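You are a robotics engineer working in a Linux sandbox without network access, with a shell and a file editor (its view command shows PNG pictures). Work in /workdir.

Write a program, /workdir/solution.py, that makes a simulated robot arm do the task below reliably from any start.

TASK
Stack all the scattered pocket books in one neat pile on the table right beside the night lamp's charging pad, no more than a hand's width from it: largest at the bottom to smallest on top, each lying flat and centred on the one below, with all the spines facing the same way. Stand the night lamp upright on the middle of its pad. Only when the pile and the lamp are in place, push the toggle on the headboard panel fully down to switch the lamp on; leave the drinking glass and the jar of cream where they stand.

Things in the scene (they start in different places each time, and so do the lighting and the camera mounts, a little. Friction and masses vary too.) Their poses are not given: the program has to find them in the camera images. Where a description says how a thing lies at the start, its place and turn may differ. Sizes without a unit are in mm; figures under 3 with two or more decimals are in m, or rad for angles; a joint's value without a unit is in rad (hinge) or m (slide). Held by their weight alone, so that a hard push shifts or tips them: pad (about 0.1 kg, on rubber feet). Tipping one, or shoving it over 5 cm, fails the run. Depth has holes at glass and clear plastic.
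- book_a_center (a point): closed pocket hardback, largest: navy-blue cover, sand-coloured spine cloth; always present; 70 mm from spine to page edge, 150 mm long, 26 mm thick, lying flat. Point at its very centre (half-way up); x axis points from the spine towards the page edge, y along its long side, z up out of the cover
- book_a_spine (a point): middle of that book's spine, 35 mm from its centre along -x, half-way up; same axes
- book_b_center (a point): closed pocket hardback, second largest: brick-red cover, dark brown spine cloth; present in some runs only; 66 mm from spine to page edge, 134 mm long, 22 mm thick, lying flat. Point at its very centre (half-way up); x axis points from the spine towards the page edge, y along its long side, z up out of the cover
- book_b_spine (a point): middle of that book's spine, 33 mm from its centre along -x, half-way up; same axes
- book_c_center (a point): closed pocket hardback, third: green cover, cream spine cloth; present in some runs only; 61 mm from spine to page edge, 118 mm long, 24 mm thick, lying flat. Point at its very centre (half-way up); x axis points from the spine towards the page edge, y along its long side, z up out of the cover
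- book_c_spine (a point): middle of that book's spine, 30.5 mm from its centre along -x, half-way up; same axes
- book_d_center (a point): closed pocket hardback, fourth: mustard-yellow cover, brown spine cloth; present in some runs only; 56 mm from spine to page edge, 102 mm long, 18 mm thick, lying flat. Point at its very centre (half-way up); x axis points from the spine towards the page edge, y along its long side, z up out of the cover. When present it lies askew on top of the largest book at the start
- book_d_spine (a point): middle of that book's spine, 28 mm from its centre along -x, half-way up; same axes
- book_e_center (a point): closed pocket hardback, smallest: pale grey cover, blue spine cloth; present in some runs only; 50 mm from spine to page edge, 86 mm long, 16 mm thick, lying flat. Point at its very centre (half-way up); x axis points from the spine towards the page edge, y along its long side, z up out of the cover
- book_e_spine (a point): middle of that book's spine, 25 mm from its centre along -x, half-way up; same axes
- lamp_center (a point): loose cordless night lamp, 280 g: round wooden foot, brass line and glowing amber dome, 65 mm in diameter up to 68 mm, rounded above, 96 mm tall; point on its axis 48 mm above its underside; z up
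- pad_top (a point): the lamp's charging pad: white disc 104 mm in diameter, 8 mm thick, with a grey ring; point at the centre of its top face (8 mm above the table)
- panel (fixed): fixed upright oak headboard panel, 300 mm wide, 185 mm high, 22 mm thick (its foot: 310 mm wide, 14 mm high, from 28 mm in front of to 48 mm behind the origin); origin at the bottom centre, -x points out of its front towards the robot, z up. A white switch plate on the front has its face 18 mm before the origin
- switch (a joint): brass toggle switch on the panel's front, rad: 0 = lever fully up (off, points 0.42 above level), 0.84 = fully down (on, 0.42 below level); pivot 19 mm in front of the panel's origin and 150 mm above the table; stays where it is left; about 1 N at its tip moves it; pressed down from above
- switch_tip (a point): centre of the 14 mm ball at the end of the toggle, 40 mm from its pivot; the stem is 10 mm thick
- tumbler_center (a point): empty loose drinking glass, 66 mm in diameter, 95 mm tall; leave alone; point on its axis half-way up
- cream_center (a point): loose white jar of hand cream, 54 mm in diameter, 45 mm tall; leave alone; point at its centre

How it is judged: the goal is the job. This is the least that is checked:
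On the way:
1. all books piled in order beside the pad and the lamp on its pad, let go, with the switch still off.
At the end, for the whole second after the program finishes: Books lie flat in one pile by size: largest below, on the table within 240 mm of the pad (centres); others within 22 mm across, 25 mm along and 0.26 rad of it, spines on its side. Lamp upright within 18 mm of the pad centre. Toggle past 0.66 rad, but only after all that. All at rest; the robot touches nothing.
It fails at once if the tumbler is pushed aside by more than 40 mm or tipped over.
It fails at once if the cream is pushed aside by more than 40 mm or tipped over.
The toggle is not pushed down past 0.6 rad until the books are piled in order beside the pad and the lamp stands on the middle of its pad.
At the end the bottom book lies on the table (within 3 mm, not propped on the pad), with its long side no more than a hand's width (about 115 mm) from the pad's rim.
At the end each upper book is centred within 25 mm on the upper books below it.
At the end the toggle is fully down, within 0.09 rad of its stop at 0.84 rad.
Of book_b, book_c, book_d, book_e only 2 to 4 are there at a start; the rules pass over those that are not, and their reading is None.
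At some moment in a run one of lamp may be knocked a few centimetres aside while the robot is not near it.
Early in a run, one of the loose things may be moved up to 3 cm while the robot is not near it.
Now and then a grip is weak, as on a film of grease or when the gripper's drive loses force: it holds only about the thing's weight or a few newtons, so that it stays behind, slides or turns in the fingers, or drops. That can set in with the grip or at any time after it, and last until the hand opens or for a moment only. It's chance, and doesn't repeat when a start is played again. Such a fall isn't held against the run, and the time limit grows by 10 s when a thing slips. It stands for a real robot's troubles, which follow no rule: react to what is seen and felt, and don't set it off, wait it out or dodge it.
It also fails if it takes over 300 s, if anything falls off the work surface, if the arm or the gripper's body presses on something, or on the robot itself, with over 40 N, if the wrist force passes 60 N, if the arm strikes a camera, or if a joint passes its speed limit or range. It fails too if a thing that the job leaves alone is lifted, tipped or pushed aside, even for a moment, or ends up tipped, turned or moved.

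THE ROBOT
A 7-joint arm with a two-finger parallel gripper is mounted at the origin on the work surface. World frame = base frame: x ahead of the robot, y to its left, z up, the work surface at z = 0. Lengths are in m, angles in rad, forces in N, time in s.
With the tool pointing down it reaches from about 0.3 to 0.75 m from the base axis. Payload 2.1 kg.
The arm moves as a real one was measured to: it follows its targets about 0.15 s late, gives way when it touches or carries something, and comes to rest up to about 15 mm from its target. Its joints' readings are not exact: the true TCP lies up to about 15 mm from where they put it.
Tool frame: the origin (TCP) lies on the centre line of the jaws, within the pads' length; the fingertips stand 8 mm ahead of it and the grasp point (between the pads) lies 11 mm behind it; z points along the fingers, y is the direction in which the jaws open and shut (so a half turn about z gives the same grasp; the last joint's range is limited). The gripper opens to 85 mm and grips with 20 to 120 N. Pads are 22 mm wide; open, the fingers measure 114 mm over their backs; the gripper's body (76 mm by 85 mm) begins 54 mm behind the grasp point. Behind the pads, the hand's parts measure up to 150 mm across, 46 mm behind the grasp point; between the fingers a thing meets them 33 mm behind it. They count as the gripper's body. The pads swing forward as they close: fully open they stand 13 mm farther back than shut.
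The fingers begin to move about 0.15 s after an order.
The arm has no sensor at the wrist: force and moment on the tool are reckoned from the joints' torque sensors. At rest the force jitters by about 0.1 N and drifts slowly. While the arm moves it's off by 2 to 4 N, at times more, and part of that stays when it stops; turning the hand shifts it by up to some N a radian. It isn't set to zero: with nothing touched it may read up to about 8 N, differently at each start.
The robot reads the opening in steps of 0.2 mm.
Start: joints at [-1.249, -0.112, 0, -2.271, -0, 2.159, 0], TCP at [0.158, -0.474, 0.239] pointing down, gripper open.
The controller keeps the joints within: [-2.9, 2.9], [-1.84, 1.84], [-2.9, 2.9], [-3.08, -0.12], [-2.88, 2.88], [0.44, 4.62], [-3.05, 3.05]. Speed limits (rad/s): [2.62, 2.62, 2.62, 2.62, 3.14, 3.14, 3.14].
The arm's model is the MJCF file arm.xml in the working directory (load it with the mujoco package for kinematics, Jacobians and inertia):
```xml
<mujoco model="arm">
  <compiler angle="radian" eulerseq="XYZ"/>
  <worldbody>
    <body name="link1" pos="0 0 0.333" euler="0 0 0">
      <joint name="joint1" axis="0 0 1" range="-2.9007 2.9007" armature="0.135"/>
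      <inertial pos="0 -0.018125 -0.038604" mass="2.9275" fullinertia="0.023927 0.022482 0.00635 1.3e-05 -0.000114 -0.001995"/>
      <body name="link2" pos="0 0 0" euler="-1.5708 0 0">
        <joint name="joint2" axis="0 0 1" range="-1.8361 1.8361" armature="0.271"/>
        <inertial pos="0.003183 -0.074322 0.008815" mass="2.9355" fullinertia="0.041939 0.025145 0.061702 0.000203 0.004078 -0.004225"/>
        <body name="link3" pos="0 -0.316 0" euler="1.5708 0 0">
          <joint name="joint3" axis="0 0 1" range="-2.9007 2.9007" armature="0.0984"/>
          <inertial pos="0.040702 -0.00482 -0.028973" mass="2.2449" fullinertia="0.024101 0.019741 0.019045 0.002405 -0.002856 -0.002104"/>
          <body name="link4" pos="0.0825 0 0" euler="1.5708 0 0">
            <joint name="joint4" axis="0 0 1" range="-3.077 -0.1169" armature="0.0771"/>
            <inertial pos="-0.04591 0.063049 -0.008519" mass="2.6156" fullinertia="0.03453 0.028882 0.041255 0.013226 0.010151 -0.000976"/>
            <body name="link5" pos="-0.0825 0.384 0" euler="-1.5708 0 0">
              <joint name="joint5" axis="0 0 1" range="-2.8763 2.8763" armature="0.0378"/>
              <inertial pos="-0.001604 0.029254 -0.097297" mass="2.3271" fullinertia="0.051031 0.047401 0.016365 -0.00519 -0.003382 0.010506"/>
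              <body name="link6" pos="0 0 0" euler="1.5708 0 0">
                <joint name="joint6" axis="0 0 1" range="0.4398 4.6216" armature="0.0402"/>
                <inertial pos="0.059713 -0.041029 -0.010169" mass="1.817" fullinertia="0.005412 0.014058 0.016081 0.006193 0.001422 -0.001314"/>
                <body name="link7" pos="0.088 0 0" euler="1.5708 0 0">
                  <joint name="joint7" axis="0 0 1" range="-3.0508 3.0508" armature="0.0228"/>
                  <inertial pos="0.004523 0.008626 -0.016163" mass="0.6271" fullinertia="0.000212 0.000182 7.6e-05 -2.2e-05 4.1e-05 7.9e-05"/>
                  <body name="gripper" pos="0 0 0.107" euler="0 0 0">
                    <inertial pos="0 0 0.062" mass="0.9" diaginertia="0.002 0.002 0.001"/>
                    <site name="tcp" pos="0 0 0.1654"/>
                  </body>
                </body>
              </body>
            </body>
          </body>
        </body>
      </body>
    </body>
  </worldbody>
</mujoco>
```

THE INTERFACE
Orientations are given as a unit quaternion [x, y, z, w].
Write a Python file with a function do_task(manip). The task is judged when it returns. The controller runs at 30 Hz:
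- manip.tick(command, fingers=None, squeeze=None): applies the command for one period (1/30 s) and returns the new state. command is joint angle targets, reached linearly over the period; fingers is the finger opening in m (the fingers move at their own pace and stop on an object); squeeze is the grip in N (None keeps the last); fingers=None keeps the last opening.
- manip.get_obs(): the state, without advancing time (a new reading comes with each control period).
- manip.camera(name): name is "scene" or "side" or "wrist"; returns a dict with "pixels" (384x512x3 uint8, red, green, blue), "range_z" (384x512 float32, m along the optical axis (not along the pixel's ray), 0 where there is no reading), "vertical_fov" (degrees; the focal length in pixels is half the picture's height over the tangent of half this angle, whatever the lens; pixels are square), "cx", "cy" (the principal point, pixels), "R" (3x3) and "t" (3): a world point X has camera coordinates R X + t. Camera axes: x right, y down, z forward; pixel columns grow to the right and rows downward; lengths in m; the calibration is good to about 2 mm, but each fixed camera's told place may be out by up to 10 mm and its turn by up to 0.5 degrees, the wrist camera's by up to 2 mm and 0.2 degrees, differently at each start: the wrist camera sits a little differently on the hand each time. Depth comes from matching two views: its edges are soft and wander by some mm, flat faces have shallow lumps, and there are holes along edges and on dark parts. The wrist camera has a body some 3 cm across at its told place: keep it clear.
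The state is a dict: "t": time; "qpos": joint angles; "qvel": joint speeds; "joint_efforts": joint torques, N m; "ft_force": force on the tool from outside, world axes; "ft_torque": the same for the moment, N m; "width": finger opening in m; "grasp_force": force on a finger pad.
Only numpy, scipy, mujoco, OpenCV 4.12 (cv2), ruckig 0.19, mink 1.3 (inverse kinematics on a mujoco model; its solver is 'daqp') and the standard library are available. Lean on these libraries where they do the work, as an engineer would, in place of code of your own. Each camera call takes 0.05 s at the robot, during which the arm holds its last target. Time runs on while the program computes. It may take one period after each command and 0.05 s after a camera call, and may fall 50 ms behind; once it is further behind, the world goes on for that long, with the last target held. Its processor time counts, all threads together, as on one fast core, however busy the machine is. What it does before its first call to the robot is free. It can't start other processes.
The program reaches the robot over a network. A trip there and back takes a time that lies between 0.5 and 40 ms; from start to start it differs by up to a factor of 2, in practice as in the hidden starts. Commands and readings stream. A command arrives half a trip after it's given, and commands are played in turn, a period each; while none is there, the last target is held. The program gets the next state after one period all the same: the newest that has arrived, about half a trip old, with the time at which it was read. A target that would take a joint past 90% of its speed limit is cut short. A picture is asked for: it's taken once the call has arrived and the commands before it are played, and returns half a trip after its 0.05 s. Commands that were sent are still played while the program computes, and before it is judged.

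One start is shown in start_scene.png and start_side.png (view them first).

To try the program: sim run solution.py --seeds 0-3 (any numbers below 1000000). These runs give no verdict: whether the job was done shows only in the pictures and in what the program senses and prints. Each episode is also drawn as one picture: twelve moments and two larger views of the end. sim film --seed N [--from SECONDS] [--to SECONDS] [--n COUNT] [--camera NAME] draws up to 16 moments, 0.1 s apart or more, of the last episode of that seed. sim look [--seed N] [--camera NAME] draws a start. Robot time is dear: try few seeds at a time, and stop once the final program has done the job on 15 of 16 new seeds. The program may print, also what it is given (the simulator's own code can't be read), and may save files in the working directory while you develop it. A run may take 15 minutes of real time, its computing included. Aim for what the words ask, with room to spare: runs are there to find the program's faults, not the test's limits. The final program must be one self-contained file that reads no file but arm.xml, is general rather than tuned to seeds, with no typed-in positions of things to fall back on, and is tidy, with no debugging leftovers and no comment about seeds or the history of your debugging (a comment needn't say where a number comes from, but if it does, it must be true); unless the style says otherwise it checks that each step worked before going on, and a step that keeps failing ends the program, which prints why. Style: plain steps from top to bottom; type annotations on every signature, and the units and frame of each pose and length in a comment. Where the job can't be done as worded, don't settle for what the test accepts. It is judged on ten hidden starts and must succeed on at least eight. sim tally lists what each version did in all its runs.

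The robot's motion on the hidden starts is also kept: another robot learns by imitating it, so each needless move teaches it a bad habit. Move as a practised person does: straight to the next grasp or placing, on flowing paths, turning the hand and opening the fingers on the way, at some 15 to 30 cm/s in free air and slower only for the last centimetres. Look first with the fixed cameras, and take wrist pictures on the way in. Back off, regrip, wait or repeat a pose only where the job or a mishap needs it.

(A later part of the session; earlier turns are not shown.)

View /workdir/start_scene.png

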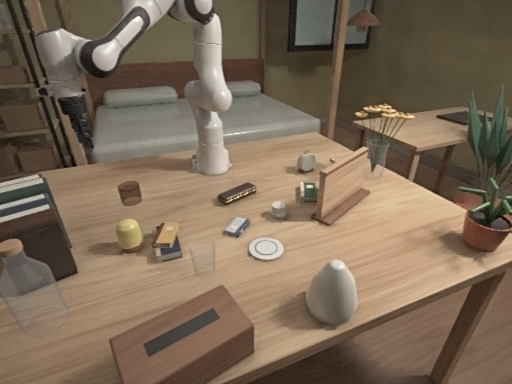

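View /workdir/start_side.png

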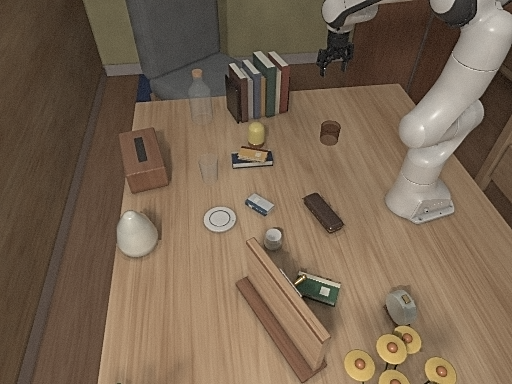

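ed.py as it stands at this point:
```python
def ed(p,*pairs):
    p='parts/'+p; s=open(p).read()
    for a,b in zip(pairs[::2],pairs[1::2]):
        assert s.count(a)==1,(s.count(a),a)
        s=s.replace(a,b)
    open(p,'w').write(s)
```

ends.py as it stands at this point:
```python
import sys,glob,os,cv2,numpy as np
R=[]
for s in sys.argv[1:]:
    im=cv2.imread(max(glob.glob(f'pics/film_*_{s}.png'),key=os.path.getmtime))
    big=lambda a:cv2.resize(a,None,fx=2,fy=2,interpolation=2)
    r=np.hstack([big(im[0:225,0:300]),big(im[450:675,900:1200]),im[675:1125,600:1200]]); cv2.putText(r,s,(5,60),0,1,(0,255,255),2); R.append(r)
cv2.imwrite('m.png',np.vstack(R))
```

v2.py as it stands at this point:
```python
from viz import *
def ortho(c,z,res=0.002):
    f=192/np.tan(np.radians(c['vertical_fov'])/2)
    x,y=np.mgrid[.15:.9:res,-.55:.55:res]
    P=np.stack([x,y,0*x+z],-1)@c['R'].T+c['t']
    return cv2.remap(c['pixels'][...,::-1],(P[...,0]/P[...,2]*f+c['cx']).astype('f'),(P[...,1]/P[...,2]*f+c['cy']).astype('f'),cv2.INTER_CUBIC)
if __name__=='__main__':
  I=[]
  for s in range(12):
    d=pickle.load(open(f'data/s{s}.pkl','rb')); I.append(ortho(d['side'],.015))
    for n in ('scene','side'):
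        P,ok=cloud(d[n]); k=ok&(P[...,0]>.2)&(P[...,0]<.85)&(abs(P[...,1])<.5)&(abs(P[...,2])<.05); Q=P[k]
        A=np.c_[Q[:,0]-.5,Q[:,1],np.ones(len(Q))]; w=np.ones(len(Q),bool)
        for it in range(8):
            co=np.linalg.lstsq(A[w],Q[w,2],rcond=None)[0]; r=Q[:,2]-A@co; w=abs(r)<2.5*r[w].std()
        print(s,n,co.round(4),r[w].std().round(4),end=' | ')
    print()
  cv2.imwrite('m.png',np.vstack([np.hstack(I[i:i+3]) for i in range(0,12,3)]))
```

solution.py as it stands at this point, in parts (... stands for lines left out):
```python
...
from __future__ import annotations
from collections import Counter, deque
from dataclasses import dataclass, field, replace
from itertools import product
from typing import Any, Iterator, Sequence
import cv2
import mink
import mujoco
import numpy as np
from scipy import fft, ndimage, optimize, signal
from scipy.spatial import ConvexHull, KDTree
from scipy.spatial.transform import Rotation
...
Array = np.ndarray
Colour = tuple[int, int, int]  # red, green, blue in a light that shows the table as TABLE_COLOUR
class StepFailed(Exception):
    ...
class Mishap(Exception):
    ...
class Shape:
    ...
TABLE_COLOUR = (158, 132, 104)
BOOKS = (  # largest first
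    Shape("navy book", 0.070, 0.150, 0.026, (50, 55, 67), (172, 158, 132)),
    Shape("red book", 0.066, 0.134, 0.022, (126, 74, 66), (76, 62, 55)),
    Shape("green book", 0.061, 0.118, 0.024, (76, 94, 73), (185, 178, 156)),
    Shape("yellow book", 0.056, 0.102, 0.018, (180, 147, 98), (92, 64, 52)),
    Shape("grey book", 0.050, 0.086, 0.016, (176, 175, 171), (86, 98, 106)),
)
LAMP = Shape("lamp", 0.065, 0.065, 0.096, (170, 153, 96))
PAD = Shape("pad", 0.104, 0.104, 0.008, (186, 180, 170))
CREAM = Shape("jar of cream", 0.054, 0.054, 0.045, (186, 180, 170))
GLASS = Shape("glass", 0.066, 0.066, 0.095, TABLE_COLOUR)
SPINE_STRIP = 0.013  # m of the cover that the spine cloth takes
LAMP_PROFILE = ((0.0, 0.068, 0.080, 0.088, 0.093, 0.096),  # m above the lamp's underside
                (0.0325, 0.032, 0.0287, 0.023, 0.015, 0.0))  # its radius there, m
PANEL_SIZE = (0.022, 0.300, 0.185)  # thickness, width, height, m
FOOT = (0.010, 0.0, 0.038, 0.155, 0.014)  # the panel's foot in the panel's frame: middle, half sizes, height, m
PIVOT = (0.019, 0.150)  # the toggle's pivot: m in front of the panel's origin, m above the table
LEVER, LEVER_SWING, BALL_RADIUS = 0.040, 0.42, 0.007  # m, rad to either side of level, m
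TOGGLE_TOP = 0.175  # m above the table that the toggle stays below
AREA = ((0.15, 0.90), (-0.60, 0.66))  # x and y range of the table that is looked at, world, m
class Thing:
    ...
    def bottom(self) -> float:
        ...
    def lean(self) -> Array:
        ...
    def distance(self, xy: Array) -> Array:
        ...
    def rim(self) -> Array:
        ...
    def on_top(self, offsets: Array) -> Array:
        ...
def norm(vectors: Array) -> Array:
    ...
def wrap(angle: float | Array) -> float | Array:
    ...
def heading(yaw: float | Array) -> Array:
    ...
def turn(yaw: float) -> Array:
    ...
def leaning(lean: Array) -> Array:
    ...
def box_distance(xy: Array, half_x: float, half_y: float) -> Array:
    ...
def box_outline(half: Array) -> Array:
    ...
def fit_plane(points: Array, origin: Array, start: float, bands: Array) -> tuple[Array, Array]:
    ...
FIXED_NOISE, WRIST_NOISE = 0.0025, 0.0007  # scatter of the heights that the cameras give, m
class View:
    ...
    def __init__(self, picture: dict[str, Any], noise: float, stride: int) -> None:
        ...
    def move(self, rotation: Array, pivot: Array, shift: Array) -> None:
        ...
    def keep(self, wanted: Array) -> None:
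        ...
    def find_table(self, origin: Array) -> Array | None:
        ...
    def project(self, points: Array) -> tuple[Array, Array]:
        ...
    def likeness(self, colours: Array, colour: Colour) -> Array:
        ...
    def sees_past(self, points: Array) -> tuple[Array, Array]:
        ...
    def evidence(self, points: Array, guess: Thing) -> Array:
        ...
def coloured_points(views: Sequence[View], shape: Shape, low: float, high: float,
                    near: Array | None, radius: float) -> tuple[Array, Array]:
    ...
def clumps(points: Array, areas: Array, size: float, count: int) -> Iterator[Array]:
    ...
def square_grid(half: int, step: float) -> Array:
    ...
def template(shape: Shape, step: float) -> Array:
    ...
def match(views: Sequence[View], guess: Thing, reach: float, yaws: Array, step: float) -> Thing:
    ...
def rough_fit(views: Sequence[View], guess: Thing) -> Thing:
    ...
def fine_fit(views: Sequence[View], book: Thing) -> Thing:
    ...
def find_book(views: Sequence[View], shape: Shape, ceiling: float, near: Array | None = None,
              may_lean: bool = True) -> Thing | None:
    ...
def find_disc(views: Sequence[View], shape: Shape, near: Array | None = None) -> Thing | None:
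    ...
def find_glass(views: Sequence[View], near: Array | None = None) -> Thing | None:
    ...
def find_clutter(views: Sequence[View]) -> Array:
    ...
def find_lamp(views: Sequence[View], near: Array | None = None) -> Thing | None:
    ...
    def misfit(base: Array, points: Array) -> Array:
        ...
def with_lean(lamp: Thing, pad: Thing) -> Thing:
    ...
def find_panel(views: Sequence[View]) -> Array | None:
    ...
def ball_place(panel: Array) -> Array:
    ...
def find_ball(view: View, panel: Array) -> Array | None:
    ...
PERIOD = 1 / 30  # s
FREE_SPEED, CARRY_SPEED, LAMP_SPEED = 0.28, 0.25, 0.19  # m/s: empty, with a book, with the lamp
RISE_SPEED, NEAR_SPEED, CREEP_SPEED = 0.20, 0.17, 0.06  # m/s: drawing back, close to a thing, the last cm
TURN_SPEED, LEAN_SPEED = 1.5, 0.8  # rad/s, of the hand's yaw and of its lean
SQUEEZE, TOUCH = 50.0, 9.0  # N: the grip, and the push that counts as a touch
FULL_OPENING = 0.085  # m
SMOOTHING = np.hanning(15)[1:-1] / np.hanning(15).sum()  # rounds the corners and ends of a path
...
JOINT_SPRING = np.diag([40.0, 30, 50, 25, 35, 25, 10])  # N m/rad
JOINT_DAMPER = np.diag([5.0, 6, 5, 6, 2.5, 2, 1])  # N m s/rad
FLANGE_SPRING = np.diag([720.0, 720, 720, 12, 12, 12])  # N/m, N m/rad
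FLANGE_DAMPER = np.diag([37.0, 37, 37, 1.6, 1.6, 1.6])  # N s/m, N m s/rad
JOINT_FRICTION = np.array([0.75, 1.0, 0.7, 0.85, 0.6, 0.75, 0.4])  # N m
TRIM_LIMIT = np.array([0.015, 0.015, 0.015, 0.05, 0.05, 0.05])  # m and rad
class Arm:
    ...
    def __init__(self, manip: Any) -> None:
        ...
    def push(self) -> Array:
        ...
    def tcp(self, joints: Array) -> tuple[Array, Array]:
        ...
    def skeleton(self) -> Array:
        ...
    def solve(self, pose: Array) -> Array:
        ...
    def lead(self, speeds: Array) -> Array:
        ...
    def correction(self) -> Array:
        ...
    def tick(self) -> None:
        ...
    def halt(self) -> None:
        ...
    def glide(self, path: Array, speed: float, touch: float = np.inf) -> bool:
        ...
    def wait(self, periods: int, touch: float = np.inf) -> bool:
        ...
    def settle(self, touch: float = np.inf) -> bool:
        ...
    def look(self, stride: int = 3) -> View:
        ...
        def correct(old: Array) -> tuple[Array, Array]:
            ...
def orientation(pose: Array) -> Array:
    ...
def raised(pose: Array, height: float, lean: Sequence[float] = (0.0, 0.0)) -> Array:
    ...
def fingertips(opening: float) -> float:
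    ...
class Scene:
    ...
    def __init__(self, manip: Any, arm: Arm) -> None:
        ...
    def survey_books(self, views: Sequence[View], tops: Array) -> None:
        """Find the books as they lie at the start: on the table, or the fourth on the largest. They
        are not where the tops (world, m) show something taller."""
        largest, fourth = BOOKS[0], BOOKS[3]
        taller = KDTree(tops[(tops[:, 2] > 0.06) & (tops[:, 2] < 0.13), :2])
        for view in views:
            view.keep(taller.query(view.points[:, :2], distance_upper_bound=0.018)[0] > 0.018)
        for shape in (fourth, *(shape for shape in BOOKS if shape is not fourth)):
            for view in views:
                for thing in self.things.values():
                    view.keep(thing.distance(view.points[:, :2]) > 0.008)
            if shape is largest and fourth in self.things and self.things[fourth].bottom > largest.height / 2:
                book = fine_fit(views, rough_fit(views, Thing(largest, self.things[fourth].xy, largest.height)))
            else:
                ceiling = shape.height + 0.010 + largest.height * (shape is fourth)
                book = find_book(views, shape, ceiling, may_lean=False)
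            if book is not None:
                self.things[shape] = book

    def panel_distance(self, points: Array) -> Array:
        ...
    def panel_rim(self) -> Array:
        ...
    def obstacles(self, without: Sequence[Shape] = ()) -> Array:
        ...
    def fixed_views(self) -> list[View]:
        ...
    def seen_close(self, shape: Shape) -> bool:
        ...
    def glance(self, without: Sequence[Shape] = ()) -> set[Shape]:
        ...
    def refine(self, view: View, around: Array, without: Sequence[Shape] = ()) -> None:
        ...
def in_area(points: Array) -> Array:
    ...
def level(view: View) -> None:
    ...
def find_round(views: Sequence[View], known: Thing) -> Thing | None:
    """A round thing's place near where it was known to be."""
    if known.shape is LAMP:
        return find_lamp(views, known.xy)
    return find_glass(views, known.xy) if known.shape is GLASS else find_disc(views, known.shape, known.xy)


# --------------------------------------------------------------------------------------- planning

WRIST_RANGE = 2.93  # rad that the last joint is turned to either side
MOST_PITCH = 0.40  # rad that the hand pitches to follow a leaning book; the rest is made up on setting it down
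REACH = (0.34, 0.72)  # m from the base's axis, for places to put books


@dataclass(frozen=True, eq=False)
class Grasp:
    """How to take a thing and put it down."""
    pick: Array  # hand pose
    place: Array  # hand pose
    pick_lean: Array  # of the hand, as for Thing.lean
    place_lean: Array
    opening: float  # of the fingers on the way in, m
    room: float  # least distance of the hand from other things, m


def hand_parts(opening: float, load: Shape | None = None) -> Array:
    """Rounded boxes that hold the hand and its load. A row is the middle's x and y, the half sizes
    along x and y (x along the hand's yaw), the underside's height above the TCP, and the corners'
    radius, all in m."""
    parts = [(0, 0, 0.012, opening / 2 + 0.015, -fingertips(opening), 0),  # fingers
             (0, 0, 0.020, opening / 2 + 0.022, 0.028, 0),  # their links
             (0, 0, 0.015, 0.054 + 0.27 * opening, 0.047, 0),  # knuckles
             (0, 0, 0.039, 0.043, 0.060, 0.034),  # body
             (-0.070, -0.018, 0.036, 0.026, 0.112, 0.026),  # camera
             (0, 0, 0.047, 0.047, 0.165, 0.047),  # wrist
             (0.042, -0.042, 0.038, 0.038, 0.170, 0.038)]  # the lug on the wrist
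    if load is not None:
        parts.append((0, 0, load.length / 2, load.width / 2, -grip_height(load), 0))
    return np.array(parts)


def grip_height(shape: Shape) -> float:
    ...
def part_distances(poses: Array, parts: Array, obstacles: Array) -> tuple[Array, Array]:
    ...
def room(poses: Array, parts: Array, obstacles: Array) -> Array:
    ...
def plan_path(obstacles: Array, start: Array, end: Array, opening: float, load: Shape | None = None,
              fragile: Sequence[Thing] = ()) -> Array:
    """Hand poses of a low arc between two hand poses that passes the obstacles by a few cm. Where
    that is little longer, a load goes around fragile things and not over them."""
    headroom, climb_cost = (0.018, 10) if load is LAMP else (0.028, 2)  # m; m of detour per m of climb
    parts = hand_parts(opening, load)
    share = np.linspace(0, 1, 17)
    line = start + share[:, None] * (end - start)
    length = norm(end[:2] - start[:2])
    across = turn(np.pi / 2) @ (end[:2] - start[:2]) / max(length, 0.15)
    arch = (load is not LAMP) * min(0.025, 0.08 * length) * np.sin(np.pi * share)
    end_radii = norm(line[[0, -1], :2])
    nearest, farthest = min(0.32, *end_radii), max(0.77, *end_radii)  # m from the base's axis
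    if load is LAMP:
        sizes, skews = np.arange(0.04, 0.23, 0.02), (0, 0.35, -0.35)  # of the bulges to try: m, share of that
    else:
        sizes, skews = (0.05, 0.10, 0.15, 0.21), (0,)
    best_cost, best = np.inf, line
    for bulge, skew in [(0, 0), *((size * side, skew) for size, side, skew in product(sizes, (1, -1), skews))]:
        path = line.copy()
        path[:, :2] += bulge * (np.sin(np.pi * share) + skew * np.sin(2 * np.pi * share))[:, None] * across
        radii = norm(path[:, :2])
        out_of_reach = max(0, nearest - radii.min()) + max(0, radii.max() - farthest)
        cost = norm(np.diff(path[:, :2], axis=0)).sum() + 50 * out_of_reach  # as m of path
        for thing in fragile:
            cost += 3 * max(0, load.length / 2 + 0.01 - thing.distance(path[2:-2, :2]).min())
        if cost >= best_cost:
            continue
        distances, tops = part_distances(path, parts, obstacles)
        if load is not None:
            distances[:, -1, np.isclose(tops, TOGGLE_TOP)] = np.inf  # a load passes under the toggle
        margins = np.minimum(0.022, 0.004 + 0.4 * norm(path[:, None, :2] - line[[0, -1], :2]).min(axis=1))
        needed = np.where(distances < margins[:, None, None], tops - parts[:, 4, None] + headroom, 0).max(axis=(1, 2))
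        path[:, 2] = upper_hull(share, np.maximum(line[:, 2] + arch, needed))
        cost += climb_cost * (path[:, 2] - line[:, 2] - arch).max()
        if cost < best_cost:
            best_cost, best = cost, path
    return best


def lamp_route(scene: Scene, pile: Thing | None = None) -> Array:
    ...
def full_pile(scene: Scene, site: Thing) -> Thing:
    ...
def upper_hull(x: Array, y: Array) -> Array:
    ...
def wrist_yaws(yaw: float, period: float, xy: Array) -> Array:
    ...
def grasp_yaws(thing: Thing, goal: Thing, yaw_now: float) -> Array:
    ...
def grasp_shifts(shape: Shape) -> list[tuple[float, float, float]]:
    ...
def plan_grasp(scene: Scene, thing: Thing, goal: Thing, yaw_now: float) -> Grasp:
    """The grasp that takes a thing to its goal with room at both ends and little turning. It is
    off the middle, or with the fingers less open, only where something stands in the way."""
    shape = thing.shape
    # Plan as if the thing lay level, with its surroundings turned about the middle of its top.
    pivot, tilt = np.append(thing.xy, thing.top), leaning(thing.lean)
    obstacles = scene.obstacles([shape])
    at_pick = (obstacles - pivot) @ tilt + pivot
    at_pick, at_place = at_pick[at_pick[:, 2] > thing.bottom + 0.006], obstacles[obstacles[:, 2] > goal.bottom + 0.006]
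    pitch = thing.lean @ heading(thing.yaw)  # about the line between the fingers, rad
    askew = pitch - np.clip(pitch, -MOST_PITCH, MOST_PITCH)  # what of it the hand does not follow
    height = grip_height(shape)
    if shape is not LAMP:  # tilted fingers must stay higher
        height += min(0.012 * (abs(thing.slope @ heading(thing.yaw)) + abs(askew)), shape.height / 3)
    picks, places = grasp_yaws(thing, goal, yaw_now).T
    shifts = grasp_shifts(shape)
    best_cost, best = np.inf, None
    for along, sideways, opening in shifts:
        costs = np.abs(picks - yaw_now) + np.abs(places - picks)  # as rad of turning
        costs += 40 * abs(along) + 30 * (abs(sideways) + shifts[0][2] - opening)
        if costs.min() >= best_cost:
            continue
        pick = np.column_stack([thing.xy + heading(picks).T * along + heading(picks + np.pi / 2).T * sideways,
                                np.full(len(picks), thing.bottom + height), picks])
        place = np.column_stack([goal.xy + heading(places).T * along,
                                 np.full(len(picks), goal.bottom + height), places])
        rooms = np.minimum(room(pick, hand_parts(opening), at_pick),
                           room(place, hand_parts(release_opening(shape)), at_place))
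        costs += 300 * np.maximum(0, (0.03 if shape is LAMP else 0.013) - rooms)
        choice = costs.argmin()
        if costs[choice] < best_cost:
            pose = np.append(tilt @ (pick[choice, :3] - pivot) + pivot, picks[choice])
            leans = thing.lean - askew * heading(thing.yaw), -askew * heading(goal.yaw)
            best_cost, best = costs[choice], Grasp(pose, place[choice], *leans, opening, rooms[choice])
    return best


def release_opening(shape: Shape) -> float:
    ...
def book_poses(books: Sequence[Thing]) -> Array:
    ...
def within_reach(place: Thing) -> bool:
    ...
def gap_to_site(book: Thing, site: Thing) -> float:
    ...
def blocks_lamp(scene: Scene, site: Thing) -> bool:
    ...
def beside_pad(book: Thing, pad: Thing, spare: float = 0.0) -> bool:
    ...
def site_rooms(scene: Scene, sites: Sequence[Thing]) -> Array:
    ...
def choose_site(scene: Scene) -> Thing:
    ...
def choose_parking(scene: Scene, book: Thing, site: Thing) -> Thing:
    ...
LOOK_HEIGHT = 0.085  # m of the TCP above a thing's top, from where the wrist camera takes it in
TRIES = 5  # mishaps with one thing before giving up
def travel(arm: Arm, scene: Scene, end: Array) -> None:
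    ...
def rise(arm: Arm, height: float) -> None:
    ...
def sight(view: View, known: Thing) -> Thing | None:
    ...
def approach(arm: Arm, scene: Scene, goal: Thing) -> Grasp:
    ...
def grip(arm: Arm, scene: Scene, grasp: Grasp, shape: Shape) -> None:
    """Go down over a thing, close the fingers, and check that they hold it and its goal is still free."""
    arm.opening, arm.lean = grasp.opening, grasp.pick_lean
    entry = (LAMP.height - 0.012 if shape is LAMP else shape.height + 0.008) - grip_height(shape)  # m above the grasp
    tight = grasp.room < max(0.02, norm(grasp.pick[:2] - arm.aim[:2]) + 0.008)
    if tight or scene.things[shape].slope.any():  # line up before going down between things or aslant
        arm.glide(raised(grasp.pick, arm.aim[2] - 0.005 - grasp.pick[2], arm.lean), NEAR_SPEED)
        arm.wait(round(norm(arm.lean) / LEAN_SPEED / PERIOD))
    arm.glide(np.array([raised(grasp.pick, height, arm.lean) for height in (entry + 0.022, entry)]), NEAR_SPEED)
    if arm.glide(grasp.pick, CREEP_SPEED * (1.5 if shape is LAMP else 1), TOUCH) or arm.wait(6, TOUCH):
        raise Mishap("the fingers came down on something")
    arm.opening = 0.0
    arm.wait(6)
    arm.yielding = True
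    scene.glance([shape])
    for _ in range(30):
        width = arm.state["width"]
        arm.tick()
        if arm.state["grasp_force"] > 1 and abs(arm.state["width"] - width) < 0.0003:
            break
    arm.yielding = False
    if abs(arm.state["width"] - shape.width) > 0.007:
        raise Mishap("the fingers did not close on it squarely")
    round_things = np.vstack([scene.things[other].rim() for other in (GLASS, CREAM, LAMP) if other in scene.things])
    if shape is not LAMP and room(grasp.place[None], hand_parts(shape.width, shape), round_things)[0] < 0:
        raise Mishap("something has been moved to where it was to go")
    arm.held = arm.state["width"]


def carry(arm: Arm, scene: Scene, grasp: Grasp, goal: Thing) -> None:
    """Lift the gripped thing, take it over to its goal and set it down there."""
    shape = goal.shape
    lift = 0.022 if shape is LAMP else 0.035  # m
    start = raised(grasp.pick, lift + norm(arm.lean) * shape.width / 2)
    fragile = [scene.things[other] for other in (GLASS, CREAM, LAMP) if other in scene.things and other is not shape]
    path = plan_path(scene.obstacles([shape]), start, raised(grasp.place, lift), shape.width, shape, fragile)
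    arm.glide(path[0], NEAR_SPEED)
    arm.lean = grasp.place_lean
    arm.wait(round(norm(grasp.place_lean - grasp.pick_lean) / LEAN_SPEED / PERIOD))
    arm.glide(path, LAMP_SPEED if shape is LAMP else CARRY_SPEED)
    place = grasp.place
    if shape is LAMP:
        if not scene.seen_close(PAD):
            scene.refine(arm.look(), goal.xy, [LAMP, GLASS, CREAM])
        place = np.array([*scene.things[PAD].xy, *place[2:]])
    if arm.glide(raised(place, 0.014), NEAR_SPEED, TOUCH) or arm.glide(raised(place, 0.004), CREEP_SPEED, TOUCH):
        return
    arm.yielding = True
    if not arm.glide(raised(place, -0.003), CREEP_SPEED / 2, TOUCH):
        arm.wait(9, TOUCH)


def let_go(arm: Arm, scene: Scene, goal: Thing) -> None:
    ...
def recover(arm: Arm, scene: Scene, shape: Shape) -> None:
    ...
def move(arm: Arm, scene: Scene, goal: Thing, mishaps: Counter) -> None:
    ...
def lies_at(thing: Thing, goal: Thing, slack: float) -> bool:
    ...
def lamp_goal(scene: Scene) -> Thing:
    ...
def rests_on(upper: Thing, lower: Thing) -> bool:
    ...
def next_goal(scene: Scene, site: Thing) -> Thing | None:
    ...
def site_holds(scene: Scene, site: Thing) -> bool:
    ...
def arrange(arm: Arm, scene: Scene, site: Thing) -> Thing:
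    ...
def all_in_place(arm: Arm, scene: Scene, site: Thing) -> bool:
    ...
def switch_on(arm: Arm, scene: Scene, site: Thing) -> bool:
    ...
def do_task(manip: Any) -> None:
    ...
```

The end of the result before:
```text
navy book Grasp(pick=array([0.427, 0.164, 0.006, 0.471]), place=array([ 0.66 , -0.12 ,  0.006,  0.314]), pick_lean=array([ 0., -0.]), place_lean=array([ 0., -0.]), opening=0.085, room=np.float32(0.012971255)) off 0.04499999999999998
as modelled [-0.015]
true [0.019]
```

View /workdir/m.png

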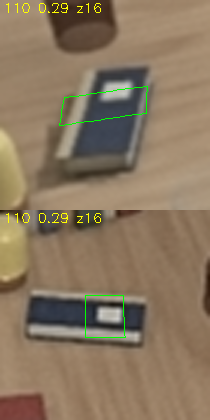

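```bash
cd /workdir; export OPENBLAS_NUM_THREADS=1; python - <<'E'
from ed import ed
ed('4_world.py',
'''    opening: float  # of the fingers on the way in, m
''','''    shift: float  # of the hand from the thing's middle, along the hand's yaw, m
    opening: float  # of the fingers on the way in, m
''',
'''def hand_parts(opening: float, load: Shape | None = None) -> Array:
    """Rounded boxes that hold the hand and its load. A row is the middle's x and y, the half sizes
    along x and y (x along the hand's yaw), the underside's height above the TCP, and the corners'
    radius, all in m."""''','''def hand_parts(opening: float, load: Shape | None = None, shift: float = 0.0) -> Array:
    """Rounded boxes that hold the hand and its load, which is gripped with a shift as in Grasp. A row
    is the middle's x and y, the half sizes along x and y (x along the hand's yaw), the underside's
    height above the TCP, and the corners' radius, all in m."""''',
'''parts.append((0, 0, load.length''','''parts.append((-shift, 0, load.length''',
'''              fragile: Sequence[Thing] = ()) -> Array:''','''              shift: float = 0.0, fragile: Sequence[Thing] = ()) -> Array:''',
'''    that is little longer, a load goes around fragile things and not over them."""''','''    that is little longer, a load (with a shift as in Grasp) goes around fragile things and not over them."""''',
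'''    parts = hand_parts(opening, load)
    share''','''    parts = hand_parts(opening, load, shift)
    share''',
'''        for thing in fragile:
            cost += 3 * max(0, load.length / 2 + 0.01 - thing.distance(path[2:-2, :2]).min())
''','''        middles = path[2:-2, :2] - shift * heading(path[2:-2, 3]).T  # of the load, world, m
        for thing in fragile:
            cost += 3 * max(0, load.length / 2 + 0.01 - thing.distance(middles).min())
''',
'''*leans, opening, rooms[choice])''','''*leans, along, opening, rooms[choice])''',
'''            if book is not None:
                self.things[shape] = book
''','''            if book is None:
                continue
            on_another = any(thing.distance(book.xy) < 0 for thing in self.things.values())
            if shape is largest or not on_another:  # a cover's white label can pass for the grey book
                self.things[shape] = book
''')
ed('5_task.py','''    if shape is not LAMP and room(grasp.place[None], hand_parts(shape.width, shape), round_things)[0] < 0:
''','''    parts = hand_parts(shape.width, shape, grasp.shift)
    if shape is not LAMP and room(grasp.place[None], parts, round_things)[0] < 0:
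''','''    path = plan_path(scene.obstacles([shape]), start, raised(grasp.place, lift), shape.width, shape, fragile)
''','''    end = raised(grasp.place, lift)
    path = plan_path(scene.obstacles([shape]), start, end, shape.width, shape, grasp.shift, fragile)
''')
E
cat parts/*.py > solution.py; awk 'length>120{print FNR": "$0}' solution.py; diff v14.py solution.py | grep -c '^[<>]'
python - <<'E'
import pickle,numpy as np,v14,solution
class M2:
    def __init__(s,d): s.d=d
    def get_obs(s): return s.d['obs']
    def camera(s,n): return s.d[n]
def plan(S,s):
    m=M2(pickle.load(open(f'data/s{s}.pkl','rb'))); a=S.Arm(m); c=S.Scene(m,a); site=S.choose_site(c); o=[]
    for k in range(12):
        g=S.next_goal(c,site)
        if g is None: break
        gr=S.plan_grasp(c,c.things[g.shape],g,a.aim[3]); l=.022 if g.shape is S.LAMP else .035
        sh=(gr.shift,) if S is solution else ()
        p=S.plan_path(c.obstacles([g.shape]),S.raised(gr.pick,l),S.raised(gr.place,l),g.shape.width,g.shape,*sh,[c.things[x] for x in (S.GLASS,S.CREAM,S.LAMP) if x is not g.shape])
        R=np.vstack([c.things[x].rim() for x in (S.GLASS,S.CREAM,S.LAMP)])
        ok=g.shape is S.LAMP or S.room(gr.place[None],S.hand_parts(g.shape.width,g.shape,*sh),R)[0]>=0
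        if sh: assert np.allclose(gr.place[:2]-gr.shift*S.heading(gr.place[3]),g.xy)
        o.append((g.shape.name,p,round(float(S.norm(gr.place[:2]-g.xy))*1e3),ok)); c.things[g.shape]=S.replace(g); a.aim=S.raised(gr.place,.09)
    return o
n=same=0
for s in [*range(72),110,119]:
    A,B=plan(v14,s),plan(solution,s)
    if [x[0] for x in A]!=[x[0] for x in B]: print(s,'order',[x[0][:5] for x in A],[x[0][:5] for x in B]); continue
    for x,y in zip(A,B):
        n+=1; d=abs(x[1]-y[1]).max(); same+=d<1e-9
        if d>1e-9 or not x[3] or not y[3]: print(s,x[0],'shift',x[2],'diff %.0f'%(d*1e3),'zmax %.0f->%.0f'%(x[1][:,2].max()*1e3,y[1][:,2].max()*1e3),x[3],y[3])
print(n,same)
E
```

```text
33
3 navy book shift 23 diff 15 zmax 50->64 True True
5 green book shift 45 diff 23 zmax 95->95 True True
12 green book shift 45 diff 14 zmax 91->91 True True
29 green book shift 34 diff 6 zmax 92->92 True True
31 navy book shift 22 diff 41 zmax 79->79 True True
40 navy book shift 22 diff 8 zmax 54->48 True True
41 navy book shift 34 diff 38 zmax 56->56 True True
44 green book shift 34 diff 14 zmax 91->91 True True
49 green book shift 34 diff 39 zmax 81->81 True True
51 grey book shift 25 diff 8 zmax 116->116 True True
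53 red book shift 11 diff 6 zmax 73->73 True True
57 red book shift 34 diff 32 zmax 73->60 True True
67 navy book shift 11 diff 1 zmax 66->66 True True
110 order ['navy ', 'red b', 'green', 'grey ', 'lamp'] ['navy ', 'red b', 'green', 'lamp']
119 navy book shift 45 diff 88 zmax 129->66 False True
439 425
```

```bash
cd /workdir; md5sum solution.py; sim run solution.py --seeds 119-123 | tee -a final2.log; sim tally | tail -1; python ends.py 119 120 121 122 123
```

View /workdir/m.png

```text
6af4c71f2f1b7e4cb35b4606a1e0b788  solution.py
seed 119: ran (41.23 s, 0.25 s of it while the program computed)
  peaks (forces smoothed over 0.04 s; joint_speed as a share of its limit): {'wrist_N': 13.14, 'joint_speed': 0.57}
  printed:
    done: the books are piled, the lamp is on its pad and the toggle is down
seed 120: ran (54.39 s, 0.31 s of it while the program computed)
  peaks (forces smoothed over 0.04 s; joint_speed as a share of its limit): {'wrist_N': 14.56, 'joint_speed': 0.53}
  printed:
    done: the books are piled, the lamp is on its pad and the toggle is down
seed 121: ran (33.23 s, 0.23 s of it while the program computed)
  peaks (forces smoothed over 0.04 s; joint_speed as a share of its limit): {'wrist_N': 14.58, 'joint_speed': 0.63}
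  printed:
    done: the books are piled, the lamp is on its pad and the toggle is down
seed 122: ran (38.05 s, 0.17 s of it while the program computed)
  peaks (forces smoothed over 0.04 s; joint_speed as a share of its limit): {'wrist_N': 13.68, 'joint_speed': 0.67}
  printed:
    done: the books are piled, the lamp is on its pad and the toggle is down
seed 123: ran (42.03 s, 0.23 s of it while the program computed)
  peaks (forces smoothed over 0.04 s; joint_speed as a share of its limit): {'wrist_N': 12.61, 'joint_speed': 0.59}
  printed:
    done: the books are piled, the lamp is on its pad and the toggle is down
seed 119 drawn, picture: /workdir/pics/film_116_119.png
seed 120 drawn, picture: /workdir/pics/film_116_120.png
seed 121 drawn, picture: /workdir/pics/film_116_121.png
seed 122 drawn, picture: /workdir/pics/film_116_122.png
seed 123 drawn, picture: /workdir/pics/film_116_123.png
5 run
version 15, solution.py as it stands: 5 runs, on seeds 119-123; peak wrist force 15 N, highest fall 1 mm, largest shift of a thing to be left alone 0 mm
```

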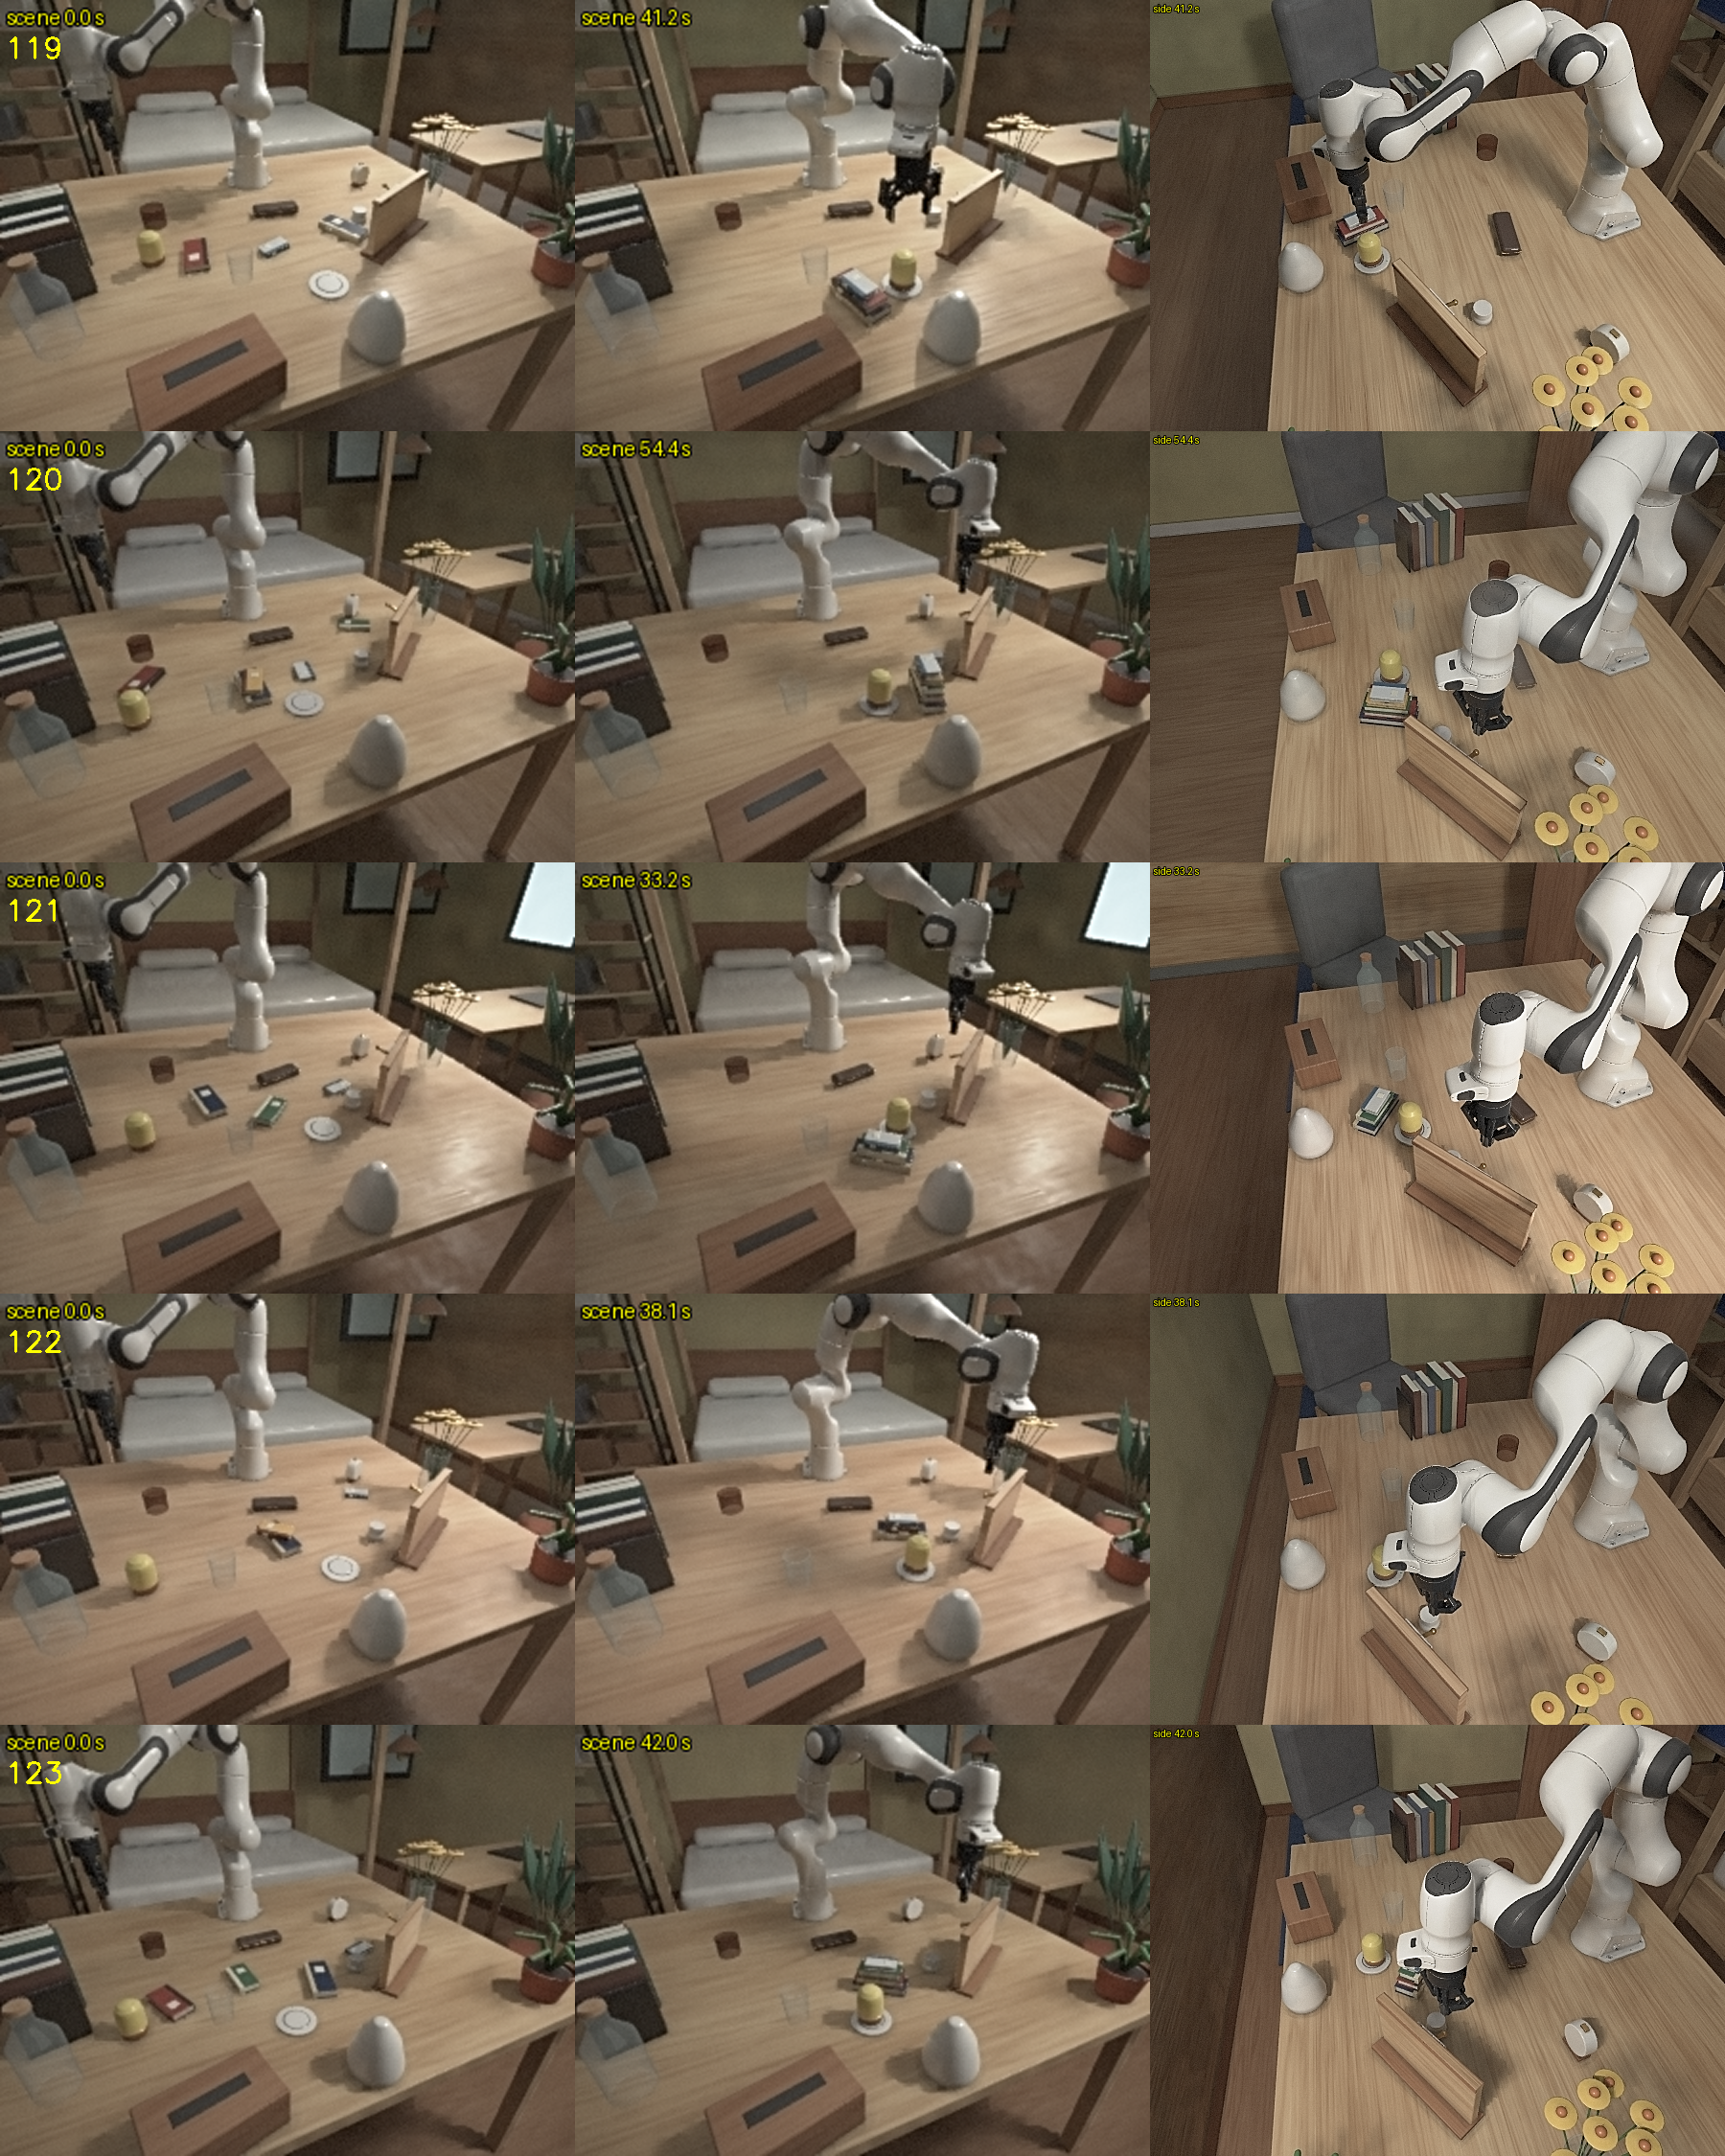

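```bash
cd /workdir; sim film --seed 119 --from 28 --to 35.5 --n 16 --camera scene; cp $(ls -t pics/part_*_119.png | head -1) f.png
```

View /workdir/f.png

```text
picture: /workdir/pics/part_5_119.png
```

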